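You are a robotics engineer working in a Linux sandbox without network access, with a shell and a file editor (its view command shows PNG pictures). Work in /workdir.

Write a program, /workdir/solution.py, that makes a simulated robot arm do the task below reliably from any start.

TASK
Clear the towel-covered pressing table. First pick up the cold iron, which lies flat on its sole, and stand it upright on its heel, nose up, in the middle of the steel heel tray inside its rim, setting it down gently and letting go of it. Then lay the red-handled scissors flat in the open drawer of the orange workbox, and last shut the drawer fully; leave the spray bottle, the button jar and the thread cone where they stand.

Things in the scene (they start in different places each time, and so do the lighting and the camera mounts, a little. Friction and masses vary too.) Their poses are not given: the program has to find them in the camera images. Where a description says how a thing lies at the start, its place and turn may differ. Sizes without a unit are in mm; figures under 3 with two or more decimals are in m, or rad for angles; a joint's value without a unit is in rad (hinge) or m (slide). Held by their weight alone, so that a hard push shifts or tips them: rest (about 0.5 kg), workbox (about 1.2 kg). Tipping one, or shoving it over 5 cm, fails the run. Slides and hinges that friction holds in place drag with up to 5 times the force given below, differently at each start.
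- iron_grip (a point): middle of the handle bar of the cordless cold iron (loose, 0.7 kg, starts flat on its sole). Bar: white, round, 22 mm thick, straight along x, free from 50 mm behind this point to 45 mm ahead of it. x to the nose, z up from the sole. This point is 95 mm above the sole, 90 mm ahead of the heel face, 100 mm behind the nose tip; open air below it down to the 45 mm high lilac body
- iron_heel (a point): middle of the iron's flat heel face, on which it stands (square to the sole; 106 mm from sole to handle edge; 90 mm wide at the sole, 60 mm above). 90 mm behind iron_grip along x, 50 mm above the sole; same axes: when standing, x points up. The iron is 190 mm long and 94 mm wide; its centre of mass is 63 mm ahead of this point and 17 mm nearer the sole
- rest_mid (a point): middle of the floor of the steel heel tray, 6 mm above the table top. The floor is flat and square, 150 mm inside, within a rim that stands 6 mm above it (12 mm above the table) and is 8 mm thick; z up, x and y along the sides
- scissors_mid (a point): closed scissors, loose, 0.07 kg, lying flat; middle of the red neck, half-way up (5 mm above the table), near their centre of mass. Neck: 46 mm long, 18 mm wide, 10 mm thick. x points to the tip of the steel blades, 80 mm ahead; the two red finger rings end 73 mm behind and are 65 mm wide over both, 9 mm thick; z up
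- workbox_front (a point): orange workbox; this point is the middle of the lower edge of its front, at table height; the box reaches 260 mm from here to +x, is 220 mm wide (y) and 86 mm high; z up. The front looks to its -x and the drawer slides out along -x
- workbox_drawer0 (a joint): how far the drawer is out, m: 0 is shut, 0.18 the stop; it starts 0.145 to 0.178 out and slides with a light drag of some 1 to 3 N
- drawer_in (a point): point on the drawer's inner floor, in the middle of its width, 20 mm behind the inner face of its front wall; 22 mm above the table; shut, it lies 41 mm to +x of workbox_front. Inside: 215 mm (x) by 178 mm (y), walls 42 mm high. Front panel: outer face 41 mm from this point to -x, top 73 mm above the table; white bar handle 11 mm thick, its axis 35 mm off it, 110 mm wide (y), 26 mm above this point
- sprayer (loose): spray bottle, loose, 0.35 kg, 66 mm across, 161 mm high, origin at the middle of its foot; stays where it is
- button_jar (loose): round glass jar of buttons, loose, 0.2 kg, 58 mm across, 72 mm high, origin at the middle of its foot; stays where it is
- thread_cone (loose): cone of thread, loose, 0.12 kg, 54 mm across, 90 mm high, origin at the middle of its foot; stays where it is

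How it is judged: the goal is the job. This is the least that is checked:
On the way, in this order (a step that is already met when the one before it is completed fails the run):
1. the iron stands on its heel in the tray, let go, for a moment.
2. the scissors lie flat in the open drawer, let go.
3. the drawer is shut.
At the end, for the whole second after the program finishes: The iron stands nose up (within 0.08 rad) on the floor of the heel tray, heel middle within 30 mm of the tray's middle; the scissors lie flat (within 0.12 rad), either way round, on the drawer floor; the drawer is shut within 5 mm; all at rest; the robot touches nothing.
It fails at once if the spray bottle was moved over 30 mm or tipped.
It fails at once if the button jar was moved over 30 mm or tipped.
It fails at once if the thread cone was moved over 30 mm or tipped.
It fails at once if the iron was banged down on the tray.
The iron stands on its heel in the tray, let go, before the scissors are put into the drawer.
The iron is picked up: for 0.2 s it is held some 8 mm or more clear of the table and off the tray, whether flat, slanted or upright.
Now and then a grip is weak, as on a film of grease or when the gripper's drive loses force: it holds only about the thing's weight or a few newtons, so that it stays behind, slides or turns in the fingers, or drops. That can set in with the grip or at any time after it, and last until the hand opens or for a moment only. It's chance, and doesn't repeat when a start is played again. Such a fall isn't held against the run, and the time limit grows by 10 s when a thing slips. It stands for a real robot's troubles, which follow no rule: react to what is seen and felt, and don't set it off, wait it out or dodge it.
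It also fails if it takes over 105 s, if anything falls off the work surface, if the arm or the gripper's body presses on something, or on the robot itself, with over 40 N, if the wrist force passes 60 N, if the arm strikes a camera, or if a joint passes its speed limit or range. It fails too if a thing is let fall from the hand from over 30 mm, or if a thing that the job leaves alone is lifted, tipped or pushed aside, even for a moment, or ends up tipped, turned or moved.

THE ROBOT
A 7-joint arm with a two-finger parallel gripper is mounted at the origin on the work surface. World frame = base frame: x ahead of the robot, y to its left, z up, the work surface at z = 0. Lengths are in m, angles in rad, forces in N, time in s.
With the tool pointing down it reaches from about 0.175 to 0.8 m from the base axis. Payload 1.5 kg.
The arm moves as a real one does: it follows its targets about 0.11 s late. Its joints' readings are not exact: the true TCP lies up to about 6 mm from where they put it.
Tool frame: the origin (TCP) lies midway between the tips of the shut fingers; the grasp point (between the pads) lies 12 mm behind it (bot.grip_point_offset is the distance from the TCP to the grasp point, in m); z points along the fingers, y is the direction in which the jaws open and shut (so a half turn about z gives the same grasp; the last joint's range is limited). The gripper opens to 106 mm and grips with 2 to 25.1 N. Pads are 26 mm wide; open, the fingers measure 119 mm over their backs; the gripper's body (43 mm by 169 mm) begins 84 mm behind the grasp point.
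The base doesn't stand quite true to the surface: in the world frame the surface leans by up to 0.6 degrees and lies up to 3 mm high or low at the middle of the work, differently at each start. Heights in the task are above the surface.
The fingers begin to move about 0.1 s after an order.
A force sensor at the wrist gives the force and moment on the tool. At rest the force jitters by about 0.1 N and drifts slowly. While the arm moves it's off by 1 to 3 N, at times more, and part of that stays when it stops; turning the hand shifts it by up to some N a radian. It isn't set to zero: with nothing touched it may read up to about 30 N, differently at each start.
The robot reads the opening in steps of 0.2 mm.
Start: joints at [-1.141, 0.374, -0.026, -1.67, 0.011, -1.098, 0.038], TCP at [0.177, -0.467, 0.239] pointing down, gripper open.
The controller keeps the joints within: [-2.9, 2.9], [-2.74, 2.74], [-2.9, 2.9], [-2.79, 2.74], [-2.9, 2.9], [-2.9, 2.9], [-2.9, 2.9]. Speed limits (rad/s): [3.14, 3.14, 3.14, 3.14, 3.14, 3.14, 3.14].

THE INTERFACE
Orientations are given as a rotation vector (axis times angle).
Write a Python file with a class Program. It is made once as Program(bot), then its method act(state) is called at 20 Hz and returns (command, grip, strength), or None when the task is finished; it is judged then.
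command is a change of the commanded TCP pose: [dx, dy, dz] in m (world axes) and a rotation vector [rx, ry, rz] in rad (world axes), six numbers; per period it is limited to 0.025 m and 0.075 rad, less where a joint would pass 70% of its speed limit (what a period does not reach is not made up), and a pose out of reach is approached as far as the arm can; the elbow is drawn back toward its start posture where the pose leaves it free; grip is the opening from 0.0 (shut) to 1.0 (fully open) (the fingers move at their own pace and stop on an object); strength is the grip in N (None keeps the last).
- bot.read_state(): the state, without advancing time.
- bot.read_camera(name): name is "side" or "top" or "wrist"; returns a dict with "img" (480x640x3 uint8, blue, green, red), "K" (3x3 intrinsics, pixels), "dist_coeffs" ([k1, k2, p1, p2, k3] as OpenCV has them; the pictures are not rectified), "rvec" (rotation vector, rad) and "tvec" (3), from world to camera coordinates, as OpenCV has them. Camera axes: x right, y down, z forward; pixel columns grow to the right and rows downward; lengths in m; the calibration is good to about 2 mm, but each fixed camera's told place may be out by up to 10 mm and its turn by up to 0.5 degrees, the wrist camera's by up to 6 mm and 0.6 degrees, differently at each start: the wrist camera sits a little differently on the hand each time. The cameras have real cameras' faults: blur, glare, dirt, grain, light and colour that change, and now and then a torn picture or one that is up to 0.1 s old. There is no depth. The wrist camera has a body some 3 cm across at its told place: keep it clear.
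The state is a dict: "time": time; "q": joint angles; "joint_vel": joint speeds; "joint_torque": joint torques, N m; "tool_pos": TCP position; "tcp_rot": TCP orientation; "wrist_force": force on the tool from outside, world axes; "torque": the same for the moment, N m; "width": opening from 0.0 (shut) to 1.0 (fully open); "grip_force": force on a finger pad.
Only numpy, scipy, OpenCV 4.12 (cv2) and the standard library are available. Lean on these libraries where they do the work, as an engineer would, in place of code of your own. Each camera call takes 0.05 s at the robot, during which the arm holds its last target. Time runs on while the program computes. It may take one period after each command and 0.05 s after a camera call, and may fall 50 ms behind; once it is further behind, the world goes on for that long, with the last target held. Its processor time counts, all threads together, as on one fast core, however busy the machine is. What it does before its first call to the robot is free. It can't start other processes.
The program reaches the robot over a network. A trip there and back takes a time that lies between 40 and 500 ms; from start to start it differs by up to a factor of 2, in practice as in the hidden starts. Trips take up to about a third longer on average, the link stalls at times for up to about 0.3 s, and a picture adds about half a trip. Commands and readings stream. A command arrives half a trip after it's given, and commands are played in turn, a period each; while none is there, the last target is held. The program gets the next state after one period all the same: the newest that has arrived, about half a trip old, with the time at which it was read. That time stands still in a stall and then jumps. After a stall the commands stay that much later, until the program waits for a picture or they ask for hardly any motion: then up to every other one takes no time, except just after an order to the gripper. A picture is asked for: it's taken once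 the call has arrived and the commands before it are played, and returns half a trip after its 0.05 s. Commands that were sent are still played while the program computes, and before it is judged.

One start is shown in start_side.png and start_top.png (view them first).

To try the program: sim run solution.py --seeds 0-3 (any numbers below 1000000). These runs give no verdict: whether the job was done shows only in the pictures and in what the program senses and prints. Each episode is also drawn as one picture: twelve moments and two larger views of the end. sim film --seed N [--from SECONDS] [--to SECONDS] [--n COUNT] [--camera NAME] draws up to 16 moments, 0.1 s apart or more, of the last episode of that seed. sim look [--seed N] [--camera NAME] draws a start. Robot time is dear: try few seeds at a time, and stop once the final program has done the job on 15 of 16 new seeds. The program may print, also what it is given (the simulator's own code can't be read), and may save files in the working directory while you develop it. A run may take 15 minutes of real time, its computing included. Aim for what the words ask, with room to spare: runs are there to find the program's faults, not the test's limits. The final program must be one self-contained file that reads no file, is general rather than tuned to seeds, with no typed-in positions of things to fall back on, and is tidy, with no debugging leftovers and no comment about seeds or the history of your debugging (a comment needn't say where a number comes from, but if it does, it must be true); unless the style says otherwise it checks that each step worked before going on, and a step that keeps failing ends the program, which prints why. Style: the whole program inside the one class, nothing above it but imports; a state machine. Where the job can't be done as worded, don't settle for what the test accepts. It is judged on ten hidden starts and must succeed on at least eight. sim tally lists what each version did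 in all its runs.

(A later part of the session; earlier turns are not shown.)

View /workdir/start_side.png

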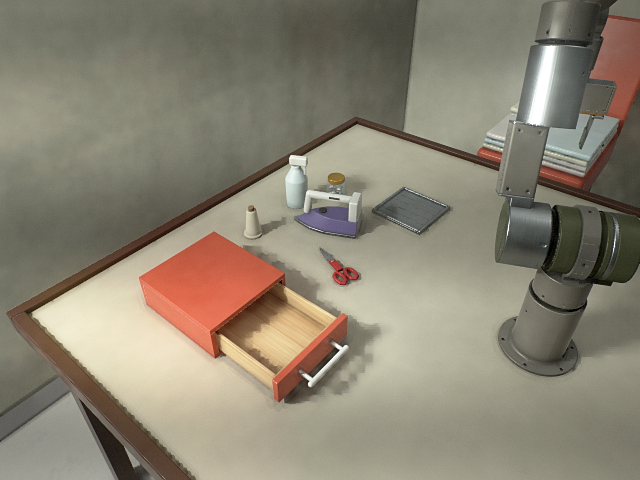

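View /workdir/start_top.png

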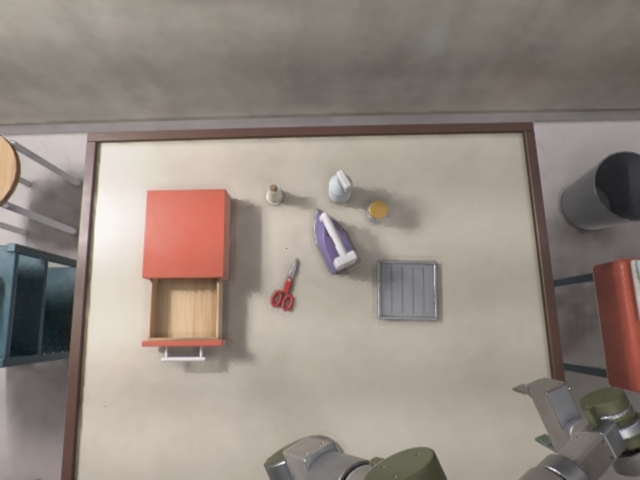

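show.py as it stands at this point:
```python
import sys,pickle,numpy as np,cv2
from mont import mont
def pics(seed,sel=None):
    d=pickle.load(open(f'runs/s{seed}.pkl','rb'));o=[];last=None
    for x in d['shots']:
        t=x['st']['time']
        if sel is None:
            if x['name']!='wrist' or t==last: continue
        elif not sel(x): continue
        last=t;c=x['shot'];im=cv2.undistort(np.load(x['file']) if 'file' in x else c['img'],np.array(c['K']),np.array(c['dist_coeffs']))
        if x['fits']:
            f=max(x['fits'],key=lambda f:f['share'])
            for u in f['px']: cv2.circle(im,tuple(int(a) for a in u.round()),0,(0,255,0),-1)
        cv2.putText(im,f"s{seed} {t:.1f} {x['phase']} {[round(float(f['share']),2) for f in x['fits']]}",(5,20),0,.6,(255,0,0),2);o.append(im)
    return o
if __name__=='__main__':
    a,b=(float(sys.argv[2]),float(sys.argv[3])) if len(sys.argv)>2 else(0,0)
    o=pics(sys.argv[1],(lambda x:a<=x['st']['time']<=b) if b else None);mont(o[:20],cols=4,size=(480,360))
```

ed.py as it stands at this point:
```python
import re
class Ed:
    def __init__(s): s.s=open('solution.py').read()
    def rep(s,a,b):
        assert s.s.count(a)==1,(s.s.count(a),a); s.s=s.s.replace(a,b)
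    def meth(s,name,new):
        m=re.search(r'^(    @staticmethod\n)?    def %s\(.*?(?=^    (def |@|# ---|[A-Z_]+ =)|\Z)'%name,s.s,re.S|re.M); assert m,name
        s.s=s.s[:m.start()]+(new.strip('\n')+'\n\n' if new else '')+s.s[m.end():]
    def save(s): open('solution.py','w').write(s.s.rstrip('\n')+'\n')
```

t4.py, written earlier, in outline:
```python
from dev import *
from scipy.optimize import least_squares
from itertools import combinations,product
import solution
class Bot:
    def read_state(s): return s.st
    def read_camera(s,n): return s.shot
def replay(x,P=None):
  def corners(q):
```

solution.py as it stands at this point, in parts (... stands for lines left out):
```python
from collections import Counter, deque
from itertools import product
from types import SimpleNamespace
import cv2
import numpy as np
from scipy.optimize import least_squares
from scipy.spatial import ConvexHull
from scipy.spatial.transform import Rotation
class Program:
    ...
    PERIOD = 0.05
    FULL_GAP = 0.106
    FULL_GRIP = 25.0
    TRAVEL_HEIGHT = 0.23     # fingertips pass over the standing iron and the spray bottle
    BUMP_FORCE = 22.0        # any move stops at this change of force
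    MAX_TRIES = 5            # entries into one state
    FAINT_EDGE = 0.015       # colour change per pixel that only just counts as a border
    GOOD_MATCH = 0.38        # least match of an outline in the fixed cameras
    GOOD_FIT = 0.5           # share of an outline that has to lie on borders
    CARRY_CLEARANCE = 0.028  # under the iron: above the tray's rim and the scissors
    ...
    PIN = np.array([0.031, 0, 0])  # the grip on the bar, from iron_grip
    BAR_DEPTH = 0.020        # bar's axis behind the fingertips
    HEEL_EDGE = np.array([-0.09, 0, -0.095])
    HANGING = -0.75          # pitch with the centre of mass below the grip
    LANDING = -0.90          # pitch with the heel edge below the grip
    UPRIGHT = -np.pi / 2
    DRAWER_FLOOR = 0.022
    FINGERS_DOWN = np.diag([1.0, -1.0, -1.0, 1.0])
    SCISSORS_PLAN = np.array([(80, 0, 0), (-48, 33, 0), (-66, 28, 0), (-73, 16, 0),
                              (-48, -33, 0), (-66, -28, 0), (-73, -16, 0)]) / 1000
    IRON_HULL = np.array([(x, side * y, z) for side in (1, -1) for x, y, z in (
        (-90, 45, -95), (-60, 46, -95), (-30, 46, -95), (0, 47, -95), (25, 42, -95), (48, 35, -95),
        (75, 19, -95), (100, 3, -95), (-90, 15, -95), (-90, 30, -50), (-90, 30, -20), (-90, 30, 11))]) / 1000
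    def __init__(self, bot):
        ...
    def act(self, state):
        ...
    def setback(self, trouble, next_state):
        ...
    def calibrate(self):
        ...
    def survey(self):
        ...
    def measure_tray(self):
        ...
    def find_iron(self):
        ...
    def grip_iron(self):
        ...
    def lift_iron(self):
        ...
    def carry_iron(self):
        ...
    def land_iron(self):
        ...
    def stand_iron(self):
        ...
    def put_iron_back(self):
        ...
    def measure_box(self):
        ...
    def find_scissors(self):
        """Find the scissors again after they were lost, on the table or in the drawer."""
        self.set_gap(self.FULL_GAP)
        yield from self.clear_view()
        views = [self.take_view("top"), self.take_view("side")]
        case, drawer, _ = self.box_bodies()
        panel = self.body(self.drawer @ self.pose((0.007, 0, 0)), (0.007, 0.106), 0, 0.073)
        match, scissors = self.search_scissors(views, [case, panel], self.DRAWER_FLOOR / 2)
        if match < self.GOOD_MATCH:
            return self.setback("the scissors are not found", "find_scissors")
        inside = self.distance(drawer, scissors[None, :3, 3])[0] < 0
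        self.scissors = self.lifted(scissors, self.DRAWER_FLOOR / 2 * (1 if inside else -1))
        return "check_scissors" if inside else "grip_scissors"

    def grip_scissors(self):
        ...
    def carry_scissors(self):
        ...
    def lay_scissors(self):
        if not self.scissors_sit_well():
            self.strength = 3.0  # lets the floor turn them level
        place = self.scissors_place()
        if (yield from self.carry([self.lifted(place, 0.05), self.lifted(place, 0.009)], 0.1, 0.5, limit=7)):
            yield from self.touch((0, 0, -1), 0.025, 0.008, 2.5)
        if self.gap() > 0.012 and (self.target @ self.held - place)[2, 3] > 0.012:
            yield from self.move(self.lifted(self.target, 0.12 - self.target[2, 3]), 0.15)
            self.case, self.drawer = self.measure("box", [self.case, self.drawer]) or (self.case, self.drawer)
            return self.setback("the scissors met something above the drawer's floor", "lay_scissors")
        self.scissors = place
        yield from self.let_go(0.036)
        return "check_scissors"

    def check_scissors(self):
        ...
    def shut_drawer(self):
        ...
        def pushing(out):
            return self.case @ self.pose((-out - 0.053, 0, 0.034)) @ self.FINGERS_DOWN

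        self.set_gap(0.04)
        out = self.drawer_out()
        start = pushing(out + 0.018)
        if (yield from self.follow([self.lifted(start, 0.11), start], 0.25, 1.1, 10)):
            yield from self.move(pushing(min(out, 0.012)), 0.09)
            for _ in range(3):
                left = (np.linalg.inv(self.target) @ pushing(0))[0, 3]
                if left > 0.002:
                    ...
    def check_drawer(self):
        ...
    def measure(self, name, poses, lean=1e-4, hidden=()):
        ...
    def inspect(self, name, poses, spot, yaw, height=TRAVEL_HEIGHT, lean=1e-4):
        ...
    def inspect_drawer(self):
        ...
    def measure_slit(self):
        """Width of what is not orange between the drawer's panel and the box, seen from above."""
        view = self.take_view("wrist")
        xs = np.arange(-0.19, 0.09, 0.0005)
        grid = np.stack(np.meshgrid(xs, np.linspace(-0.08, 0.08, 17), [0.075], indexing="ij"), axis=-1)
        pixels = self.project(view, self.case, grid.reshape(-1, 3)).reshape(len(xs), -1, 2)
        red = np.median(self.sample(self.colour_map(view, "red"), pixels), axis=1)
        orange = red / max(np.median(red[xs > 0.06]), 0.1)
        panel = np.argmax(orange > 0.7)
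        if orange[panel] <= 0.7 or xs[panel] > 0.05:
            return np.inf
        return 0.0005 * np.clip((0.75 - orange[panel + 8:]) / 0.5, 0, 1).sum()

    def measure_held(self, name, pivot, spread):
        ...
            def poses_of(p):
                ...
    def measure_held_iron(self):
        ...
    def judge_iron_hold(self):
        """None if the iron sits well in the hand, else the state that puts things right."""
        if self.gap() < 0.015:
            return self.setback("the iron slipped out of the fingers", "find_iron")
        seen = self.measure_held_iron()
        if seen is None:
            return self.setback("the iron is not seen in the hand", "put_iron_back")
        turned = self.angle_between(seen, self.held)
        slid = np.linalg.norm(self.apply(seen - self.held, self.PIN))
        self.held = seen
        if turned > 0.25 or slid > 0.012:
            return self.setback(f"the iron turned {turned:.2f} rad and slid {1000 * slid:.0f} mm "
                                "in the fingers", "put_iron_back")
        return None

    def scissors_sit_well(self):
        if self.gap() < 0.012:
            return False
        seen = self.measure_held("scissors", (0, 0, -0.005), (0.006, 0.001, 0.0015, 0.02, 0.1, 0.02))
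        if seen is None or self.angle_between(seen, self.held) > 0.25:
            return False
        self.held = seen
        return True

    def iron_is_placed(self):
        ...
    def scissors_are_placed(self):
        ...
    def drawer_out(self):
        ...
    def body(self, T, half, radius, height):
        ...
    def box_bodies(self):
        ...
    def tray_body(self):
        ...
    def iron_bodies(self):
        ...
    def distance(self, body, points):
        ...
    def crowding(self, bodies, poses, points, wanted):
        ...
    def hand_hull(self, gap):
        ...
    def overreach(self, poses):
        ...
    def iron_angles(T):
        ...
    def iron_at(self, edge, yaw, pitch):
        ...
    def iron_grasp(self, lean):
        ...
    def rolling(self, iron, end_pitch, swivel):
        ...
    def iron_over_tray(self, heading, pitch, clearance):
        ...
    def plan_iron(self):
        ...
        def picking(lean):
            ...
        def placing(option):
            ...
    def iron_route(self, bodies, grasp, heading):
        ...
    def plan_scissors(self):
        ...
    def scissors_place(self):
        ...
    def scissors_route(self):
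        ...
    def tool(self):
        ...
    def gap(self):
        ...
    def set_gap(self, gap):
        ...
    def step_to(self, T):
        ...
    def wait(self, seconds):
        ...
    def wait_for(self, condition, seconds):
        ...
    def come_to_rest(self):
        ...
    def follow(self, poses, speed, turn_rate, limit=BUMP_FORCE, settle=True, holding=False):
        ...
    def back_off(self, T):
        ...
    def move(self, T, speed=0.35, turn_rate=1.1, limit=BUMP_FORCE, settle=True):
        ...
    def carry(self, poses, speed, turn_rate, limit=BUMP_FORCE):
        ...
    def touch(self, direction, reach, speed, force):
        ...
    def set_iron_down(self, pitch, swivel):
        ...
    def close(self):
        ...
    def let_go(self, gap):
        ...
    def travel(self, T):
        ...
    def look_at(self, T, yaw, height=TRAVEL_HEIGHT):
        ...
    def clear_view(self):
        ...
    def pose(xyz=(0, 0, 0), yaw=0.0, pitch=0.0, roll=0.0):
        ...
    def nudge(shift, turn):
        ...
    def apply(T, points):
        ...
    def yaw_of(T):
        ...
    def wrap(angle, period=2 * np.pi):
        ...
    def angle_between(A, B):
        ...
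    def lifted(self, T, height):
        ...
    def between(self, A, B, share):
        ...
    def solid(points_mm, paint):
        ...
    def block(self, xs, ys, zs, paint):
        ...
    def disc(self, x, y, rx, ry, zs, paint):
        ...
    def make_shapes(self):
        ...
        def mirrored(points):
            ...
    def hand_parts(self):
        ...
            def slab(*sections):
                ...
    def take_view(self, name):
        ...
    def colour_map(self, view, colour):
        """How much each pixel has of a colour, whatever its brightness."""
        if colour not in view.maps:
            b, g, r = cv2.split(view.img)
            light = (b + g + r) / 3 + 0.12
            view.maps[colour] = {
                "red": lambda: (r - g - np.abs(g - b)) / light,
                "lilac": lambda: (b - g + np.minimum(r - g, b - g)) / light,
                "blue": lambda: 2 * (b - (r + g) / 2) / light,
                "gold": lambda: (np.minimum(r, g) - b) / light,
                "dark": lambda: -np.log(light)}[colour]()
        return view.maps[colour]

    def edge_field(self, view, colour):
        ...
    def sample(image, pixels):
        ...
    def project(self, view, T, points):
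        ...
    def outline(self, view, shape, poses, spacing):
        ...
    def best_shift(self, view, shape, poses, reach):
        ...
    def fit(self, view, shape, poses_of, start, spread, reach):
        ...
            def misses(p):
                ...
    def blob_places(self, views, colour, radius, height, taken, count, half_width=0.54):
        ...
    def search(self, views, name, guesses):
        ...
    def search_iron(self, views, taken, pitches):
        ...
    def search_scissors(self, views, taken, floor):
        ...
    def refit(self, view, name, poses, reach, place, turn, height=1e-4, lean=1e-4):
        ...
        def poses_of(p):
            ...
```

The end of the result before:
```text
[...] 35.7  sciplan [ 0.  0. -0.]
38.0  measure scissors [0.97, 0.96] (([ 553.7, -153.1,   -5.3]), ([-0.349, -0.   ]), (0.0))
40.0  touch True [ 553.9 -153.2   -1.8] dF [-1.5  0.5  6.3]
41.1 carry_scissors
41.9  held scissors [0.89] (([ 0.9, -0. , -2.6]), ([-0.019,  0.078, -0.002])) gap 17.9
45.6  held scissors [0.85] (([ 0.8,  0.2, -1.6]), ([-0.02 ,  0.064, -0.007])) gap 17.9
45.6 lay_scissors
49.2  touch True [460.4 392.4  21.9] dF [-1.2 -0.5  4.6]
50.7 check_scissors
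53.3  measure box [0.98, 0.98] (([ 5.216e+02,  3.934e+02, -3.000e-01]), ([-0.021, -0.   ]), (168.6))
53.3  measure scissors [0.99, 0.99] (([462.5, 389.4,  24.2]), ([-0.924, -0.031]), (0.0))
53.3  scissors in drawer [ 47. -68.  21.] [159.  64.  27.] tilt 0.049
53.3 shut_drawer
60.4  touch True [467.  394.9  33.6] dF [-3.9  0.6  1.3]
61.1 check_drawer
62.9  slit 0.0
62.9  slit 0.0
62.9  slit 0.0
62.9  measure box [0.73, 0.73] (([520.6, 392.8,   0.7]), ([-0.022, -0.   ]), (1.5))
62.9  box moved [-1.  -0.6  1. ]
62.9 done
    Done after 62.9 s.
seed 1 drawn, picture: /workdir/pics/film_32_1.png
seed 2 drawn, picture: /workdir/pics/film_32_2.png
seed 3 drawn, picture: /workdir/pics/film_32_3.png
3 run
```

```bash
cd /workdir; cat > drag.py <<'E'
import sys,pickle,numpy as np
for s in sys.argv[1:]:
    L=[l for l in pickle.load(open(f'runs/s{s}.pkl','rb'))['log'] if l[2]=='shut_drawer']
    if not L: continue
    P=np.array([l[0]['tool_pos'] for l in L]);F=np.array([l[0]['wrist_force'] for l in L]);low=P[:,2]<.05;x0=P[low,0].min()
    f0=np.median(F[low&(P[:,0]<x0+.008),0]);print(s,'drag %.1f peak %.1f'%(f0-np.median(F[low&(P[:,0]>x0+.04)&(P[:,0]<x0+.14),0]),f0-F[low,0].min()))
E
python3 drag.py 1 2 3; python3 -c "
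from show import *
o=[]
for s in(1,2,3): o+=[i[0:300,160:480] for i in pics(s,lambda x:x['phase']=='measure_tray')[:4 if s==2 else 1]]
for s in(1,2,3): o+=[i[0:300,160:480] for i in pics(s,lambda x:x['phase']=='check_drawer')[:1]]
mont([cv2.resize(i,None,fx=2,fy=2,interpolation=cv2.INTER_CUBIC) for i in o])"
```

View /workdir/m.png

```text
1 drag 1.8 peak 10.5
2 drag 4.6 peak 11.4
3 drag 3.3 peak 9.6
```

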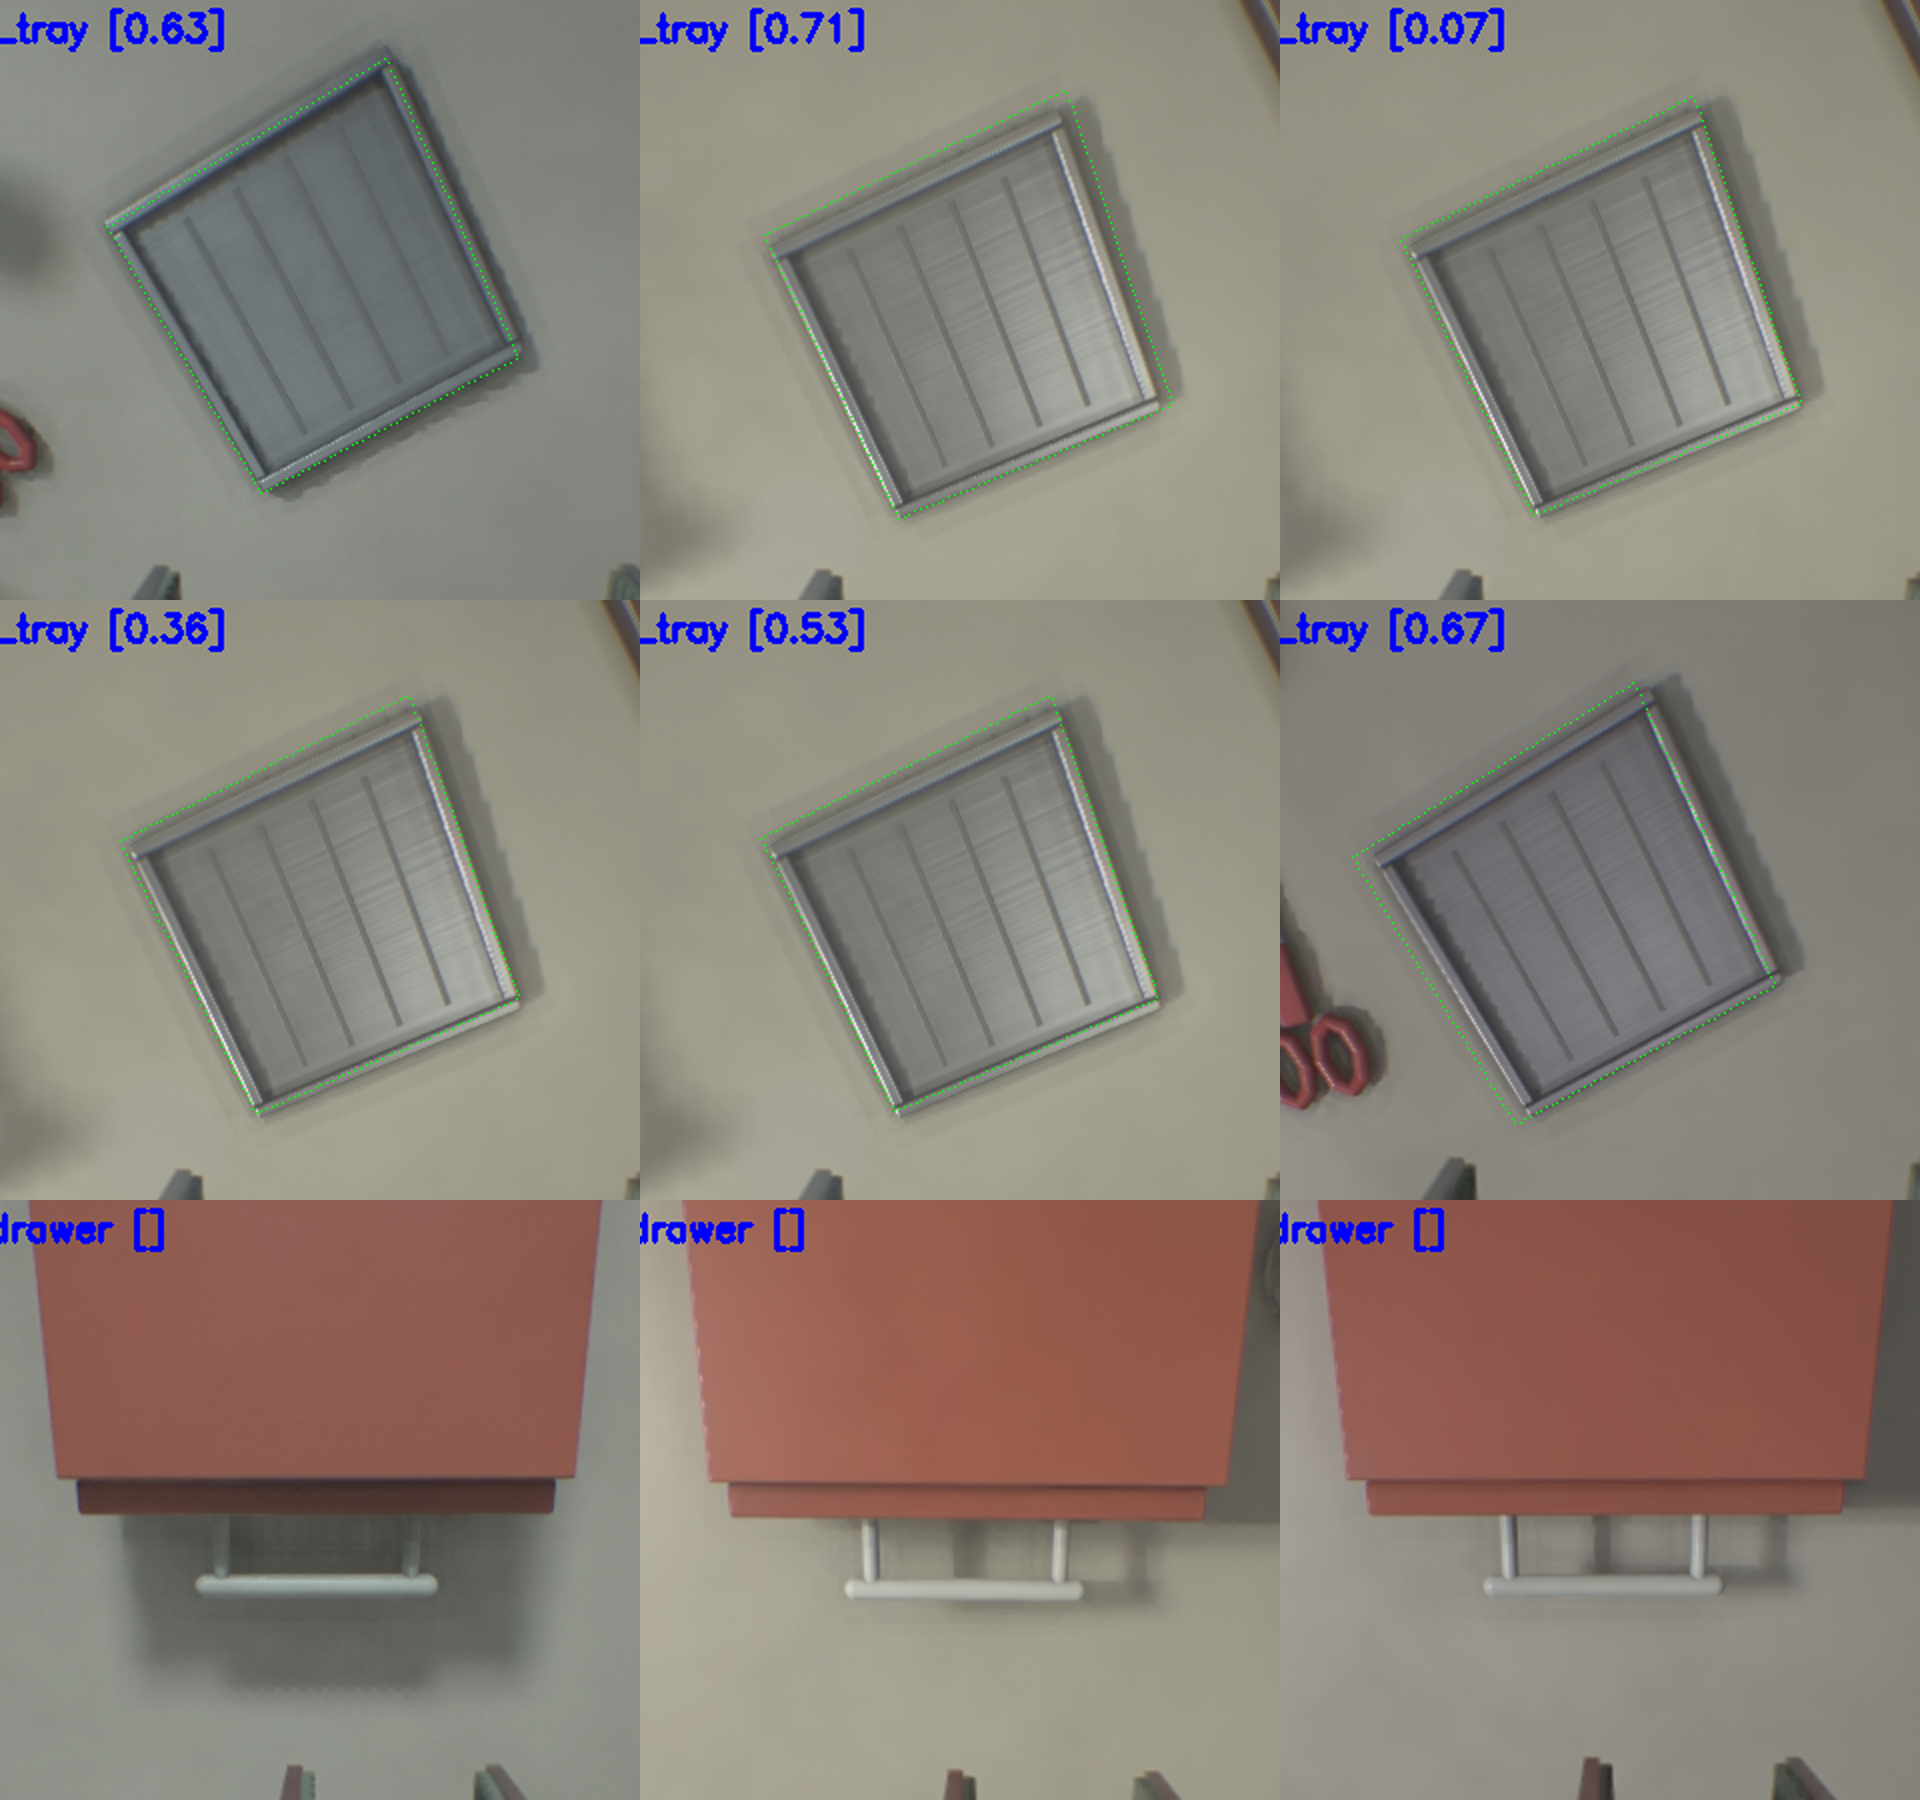

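```bash
cd /workdir; mkdir -p keep; for s in 1 2 3; do cp runs/s$s.pkl keep/a$s.pkl; done; cp data/run1.pkl keep/a0.pkl; python3 - <<'E'
from ed import Ed
e=Ed()
e.rep('''            b, g, r = cv2.split(view.img)
''','''            # Close up, the tray's shiny rim has colour fringes, which blurring cancels.
            fringed = colour == "blue" and view.name == "wrist"
            b, g, r = cv2.split(cv2.GaussianBlur(view.img, (0, 0), 2.5) if fringed else view.img)
''')
e.rep('''"blue": lambda: 2 * (b''','''"blue": lambda: (4 if fringed else 2) * (b''')
e.rep('''                "dark":''','''                "orange": lambda: (r - g - np.abs(g - b)) / (r + 0.01),
                "dark":''')
e.rep('self.colour_map(view, "red"), pixels','self.colour_map(view, "orange"), pixels')
e.rep("left > 0.002","left > 0.004")
e.rep('''        self.held = seen
        return True''','''        if self.angle_between(seen, self.held) > 0.12 or np.linalg.norm((seen - self.held)[:3, 3]) > 0.005:
            self.held = seen
        return True''')
e.save()
E
cat > t6.py <<'E'
from t4 import *
for half in(83,81,80):
  print('half',half);ims=[]
  for f in sorted(glob.glob('keep/a*')):
    d=pickle.load(open(f,'rb'));P,_=replay(d['shots'][0]);P.shapes['tray'].groups=[[P.block((-half,half),(-half,half),(-6,6),1)]];o=[]
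    for x in d['shots']:
        if x['phase']=='measure_tray' and x['fits']:
            v=replay(x,P)[1];T,s=P.refit(v,'tray',x['fits'][0]['start'],30,.02,.1,.003);o.append(f"{(T[0][:3,3]*1000).round(1)} {s:.2f}")
            if len(o)==1: im=canvas(v);draw(P,im,v,P.shapes['tray'],T);ims.append(im[:600,320:960])
        if x['phase']=='check_drawer' and not x['fits']:
            P.case=[y for y in d['shots'] if y['fits'] and y['fits'][0]['n']==2 and y['phase']=='check_scissors'][-1]['fits'][0]['poses'][0];replay(x,P);o.append('%.1f'%(P.measure_slit()*1000))
    print(f,*o)
  if half==81: mont(ims,cols=2)
E
OMP_NUM_THREADS=1 python3 t6.py
cat > exp_tail.py <<'E'

Base2=Program
class Program(Base2):
    def measure_tray(s):
        yield from s.inspect_drawer()
        return 'shut_drawer'
    def shut_drawer(s):
        pushing=lambda out:s.case @ s.pose((-out - 0.053, 0, 0.034)) @ s.FINGERS_DOWN
        s.set_gap(.04);out=s.drawer_out()
        for g in GAPS:
            st=pushing(out+.018)
            yield from s.follow([s.lifted(st,.11),st],.25,1.1,10)
            yield from s.move(pushing(g if g<.05 else out-.045),.09 if out>.05 else .02);out=g
            if g>.05: break
            s.note('left %.1f'%(1000*(np.linalg.inv(s.tool())@pushing(0))[0,3]))
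            yield from s.move(s.target@s.pose((-.02,0,0)),.1,settle=False)
            yield from s.look_at(s.case@s.pose((-.005,0,0)),s.yaw_of(s.case));s.measure_slit();s.measure_slit()
        return 'done'
GAPS=[.010,.006,.003]
E
bash goexp.sh 1-2 -v | grep -e left -e slit -e ran; sed -i 's/^GAPS=.*/GAPS=[.1]/' exp_tail.py; bash goexp.sh 30-41 | grep -c ran; sed -i 's/x0+.04)&(P\[:,0\]<x0+.14)/x0+.035)\&(P[:,0]<min(x0+.14,P[low,0].max()-.005))/' drag.py; python3 drag.py $(seq 30 41)
```

View /workdir/m.png

```text
half 83
keep/a0.pkl [ 556.4 -403.7   -1.8] 0.99 [ 556.4 -403.7   -1.7] 0.99
keep/a1.pkl [ 506.8 -262.3    0.1] 0.96 [ 506.8 -262.3    0.2] 0.95 0.5 0.2 0.1
keep/a2.pkl [ 472.5 -441.7   -6.2] 0.99 [ 472.5 -441.7   -6.2] 0.99 [ 472.5 -441.7   -6.2] 0.99 [ 472.5 -441.7   -6.2] 0.99 [ 473.4 -441.7   -4.8] 0.99 [ 473.4 -441.7   -4.7] 0.98 0.0 0.0 0.0
keep/a3.pkl [ 488.9 -309.2   -7.9] 0.98 [ 489.  -309.2   -8. ] 0.98 0.0 0.0 0.0
half 81
keep/a0.pkl [ 556.9 -404.     6.9] 0.99 [ 556.9 -404.     7. ] 0.99
keep/a1.pkl [ 507.  -262.4    8.7] 0.95 [ 507.  -262.4    8.8] 0.96 0.5 0.2 0.1
keep/a2.pkl [ 473.1 -442.     2.5] 0.99 [ 473.1 -442.     2.5] 0.99 [ 473.1 -442.     2.5] 0.99 [ 473.1 -442.     2.6] 0.99 [ 473.  -440.9    3.9] 0.99 [ 473.1 -440.9    4. ] 0.98 0.0 0.0 0.0
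keep/a3.pkl [ 489.3 -309.7    0.8] 0.98 [ 489.3 -309.7    0.6] 0.97 0.0 0.0 0.0
half 80
keep/a0.pkl [ 557.1 -404.2   11.2] 0.99 [ 557.2 -404.2   11.3] 0.99
keep/a1.pkl [ 507.  -262.4   12.9] 0.96 [ 507.  -262.4   13. ] 0.96 0.5 0.2 0.1
keep/a2.pkl [ 473.4 -442.2    6.9] 0.99 [ 473.4 -442.2    6.9] 0.99 [ 473.4 -442.2    6.9] 0.99 [ 473.4 -442.2    6.9] 0.99 [ 472.9 -440.5    8.3] 0.99 [ 472.9 -440.5    8.3] 0.98 0.0 0.0 0.0
keep/a3.pkl [ 489.5 -310.     5.1] 0.98 [ 489.5 -310.     5. ] 0.98 0.0 0.0 0.0
seed 1: ran (30.12 s, 0.84 s of it while the program computed)
13.1 left 10.1
15.7  slit 6.8
15.7  slit 6.3
19.5 left 6.7
22.0  slit 2.1
22.0  slit 2.1
25.6 left 4.0
28.2  slit 0.1
28.2  slit 0.1
seed 2: ran (29.53 s, 0.85 s of it while the program computed)
12.5 left 10.4
15.1  slit 6.9
15.1  slit 6.6
18.9 left 7.5
21.4  slit 2.2
21.4  slit 2.2
25.2 left 4.0
27.8  slit 0.0
27.8  slit 0.0
12
30 drag 4.0 peak 5.0
31 drag 3.5 peak 4.5
32 drag 2.1 peak 4.5
33 drag 4.0 peak 5.3
34 drag 1.2 peak 3.0
35 drag 2.5 peak 3.5
36 drag 1.6 peak 2.5
37 drag 1.7 peak 3.0
38 drag 1.9 peak 3.5
39 drag 3.3 peak 4.7
40 drag 1.1 peak 3.1
41 drag 4.5 peak 6.0
```

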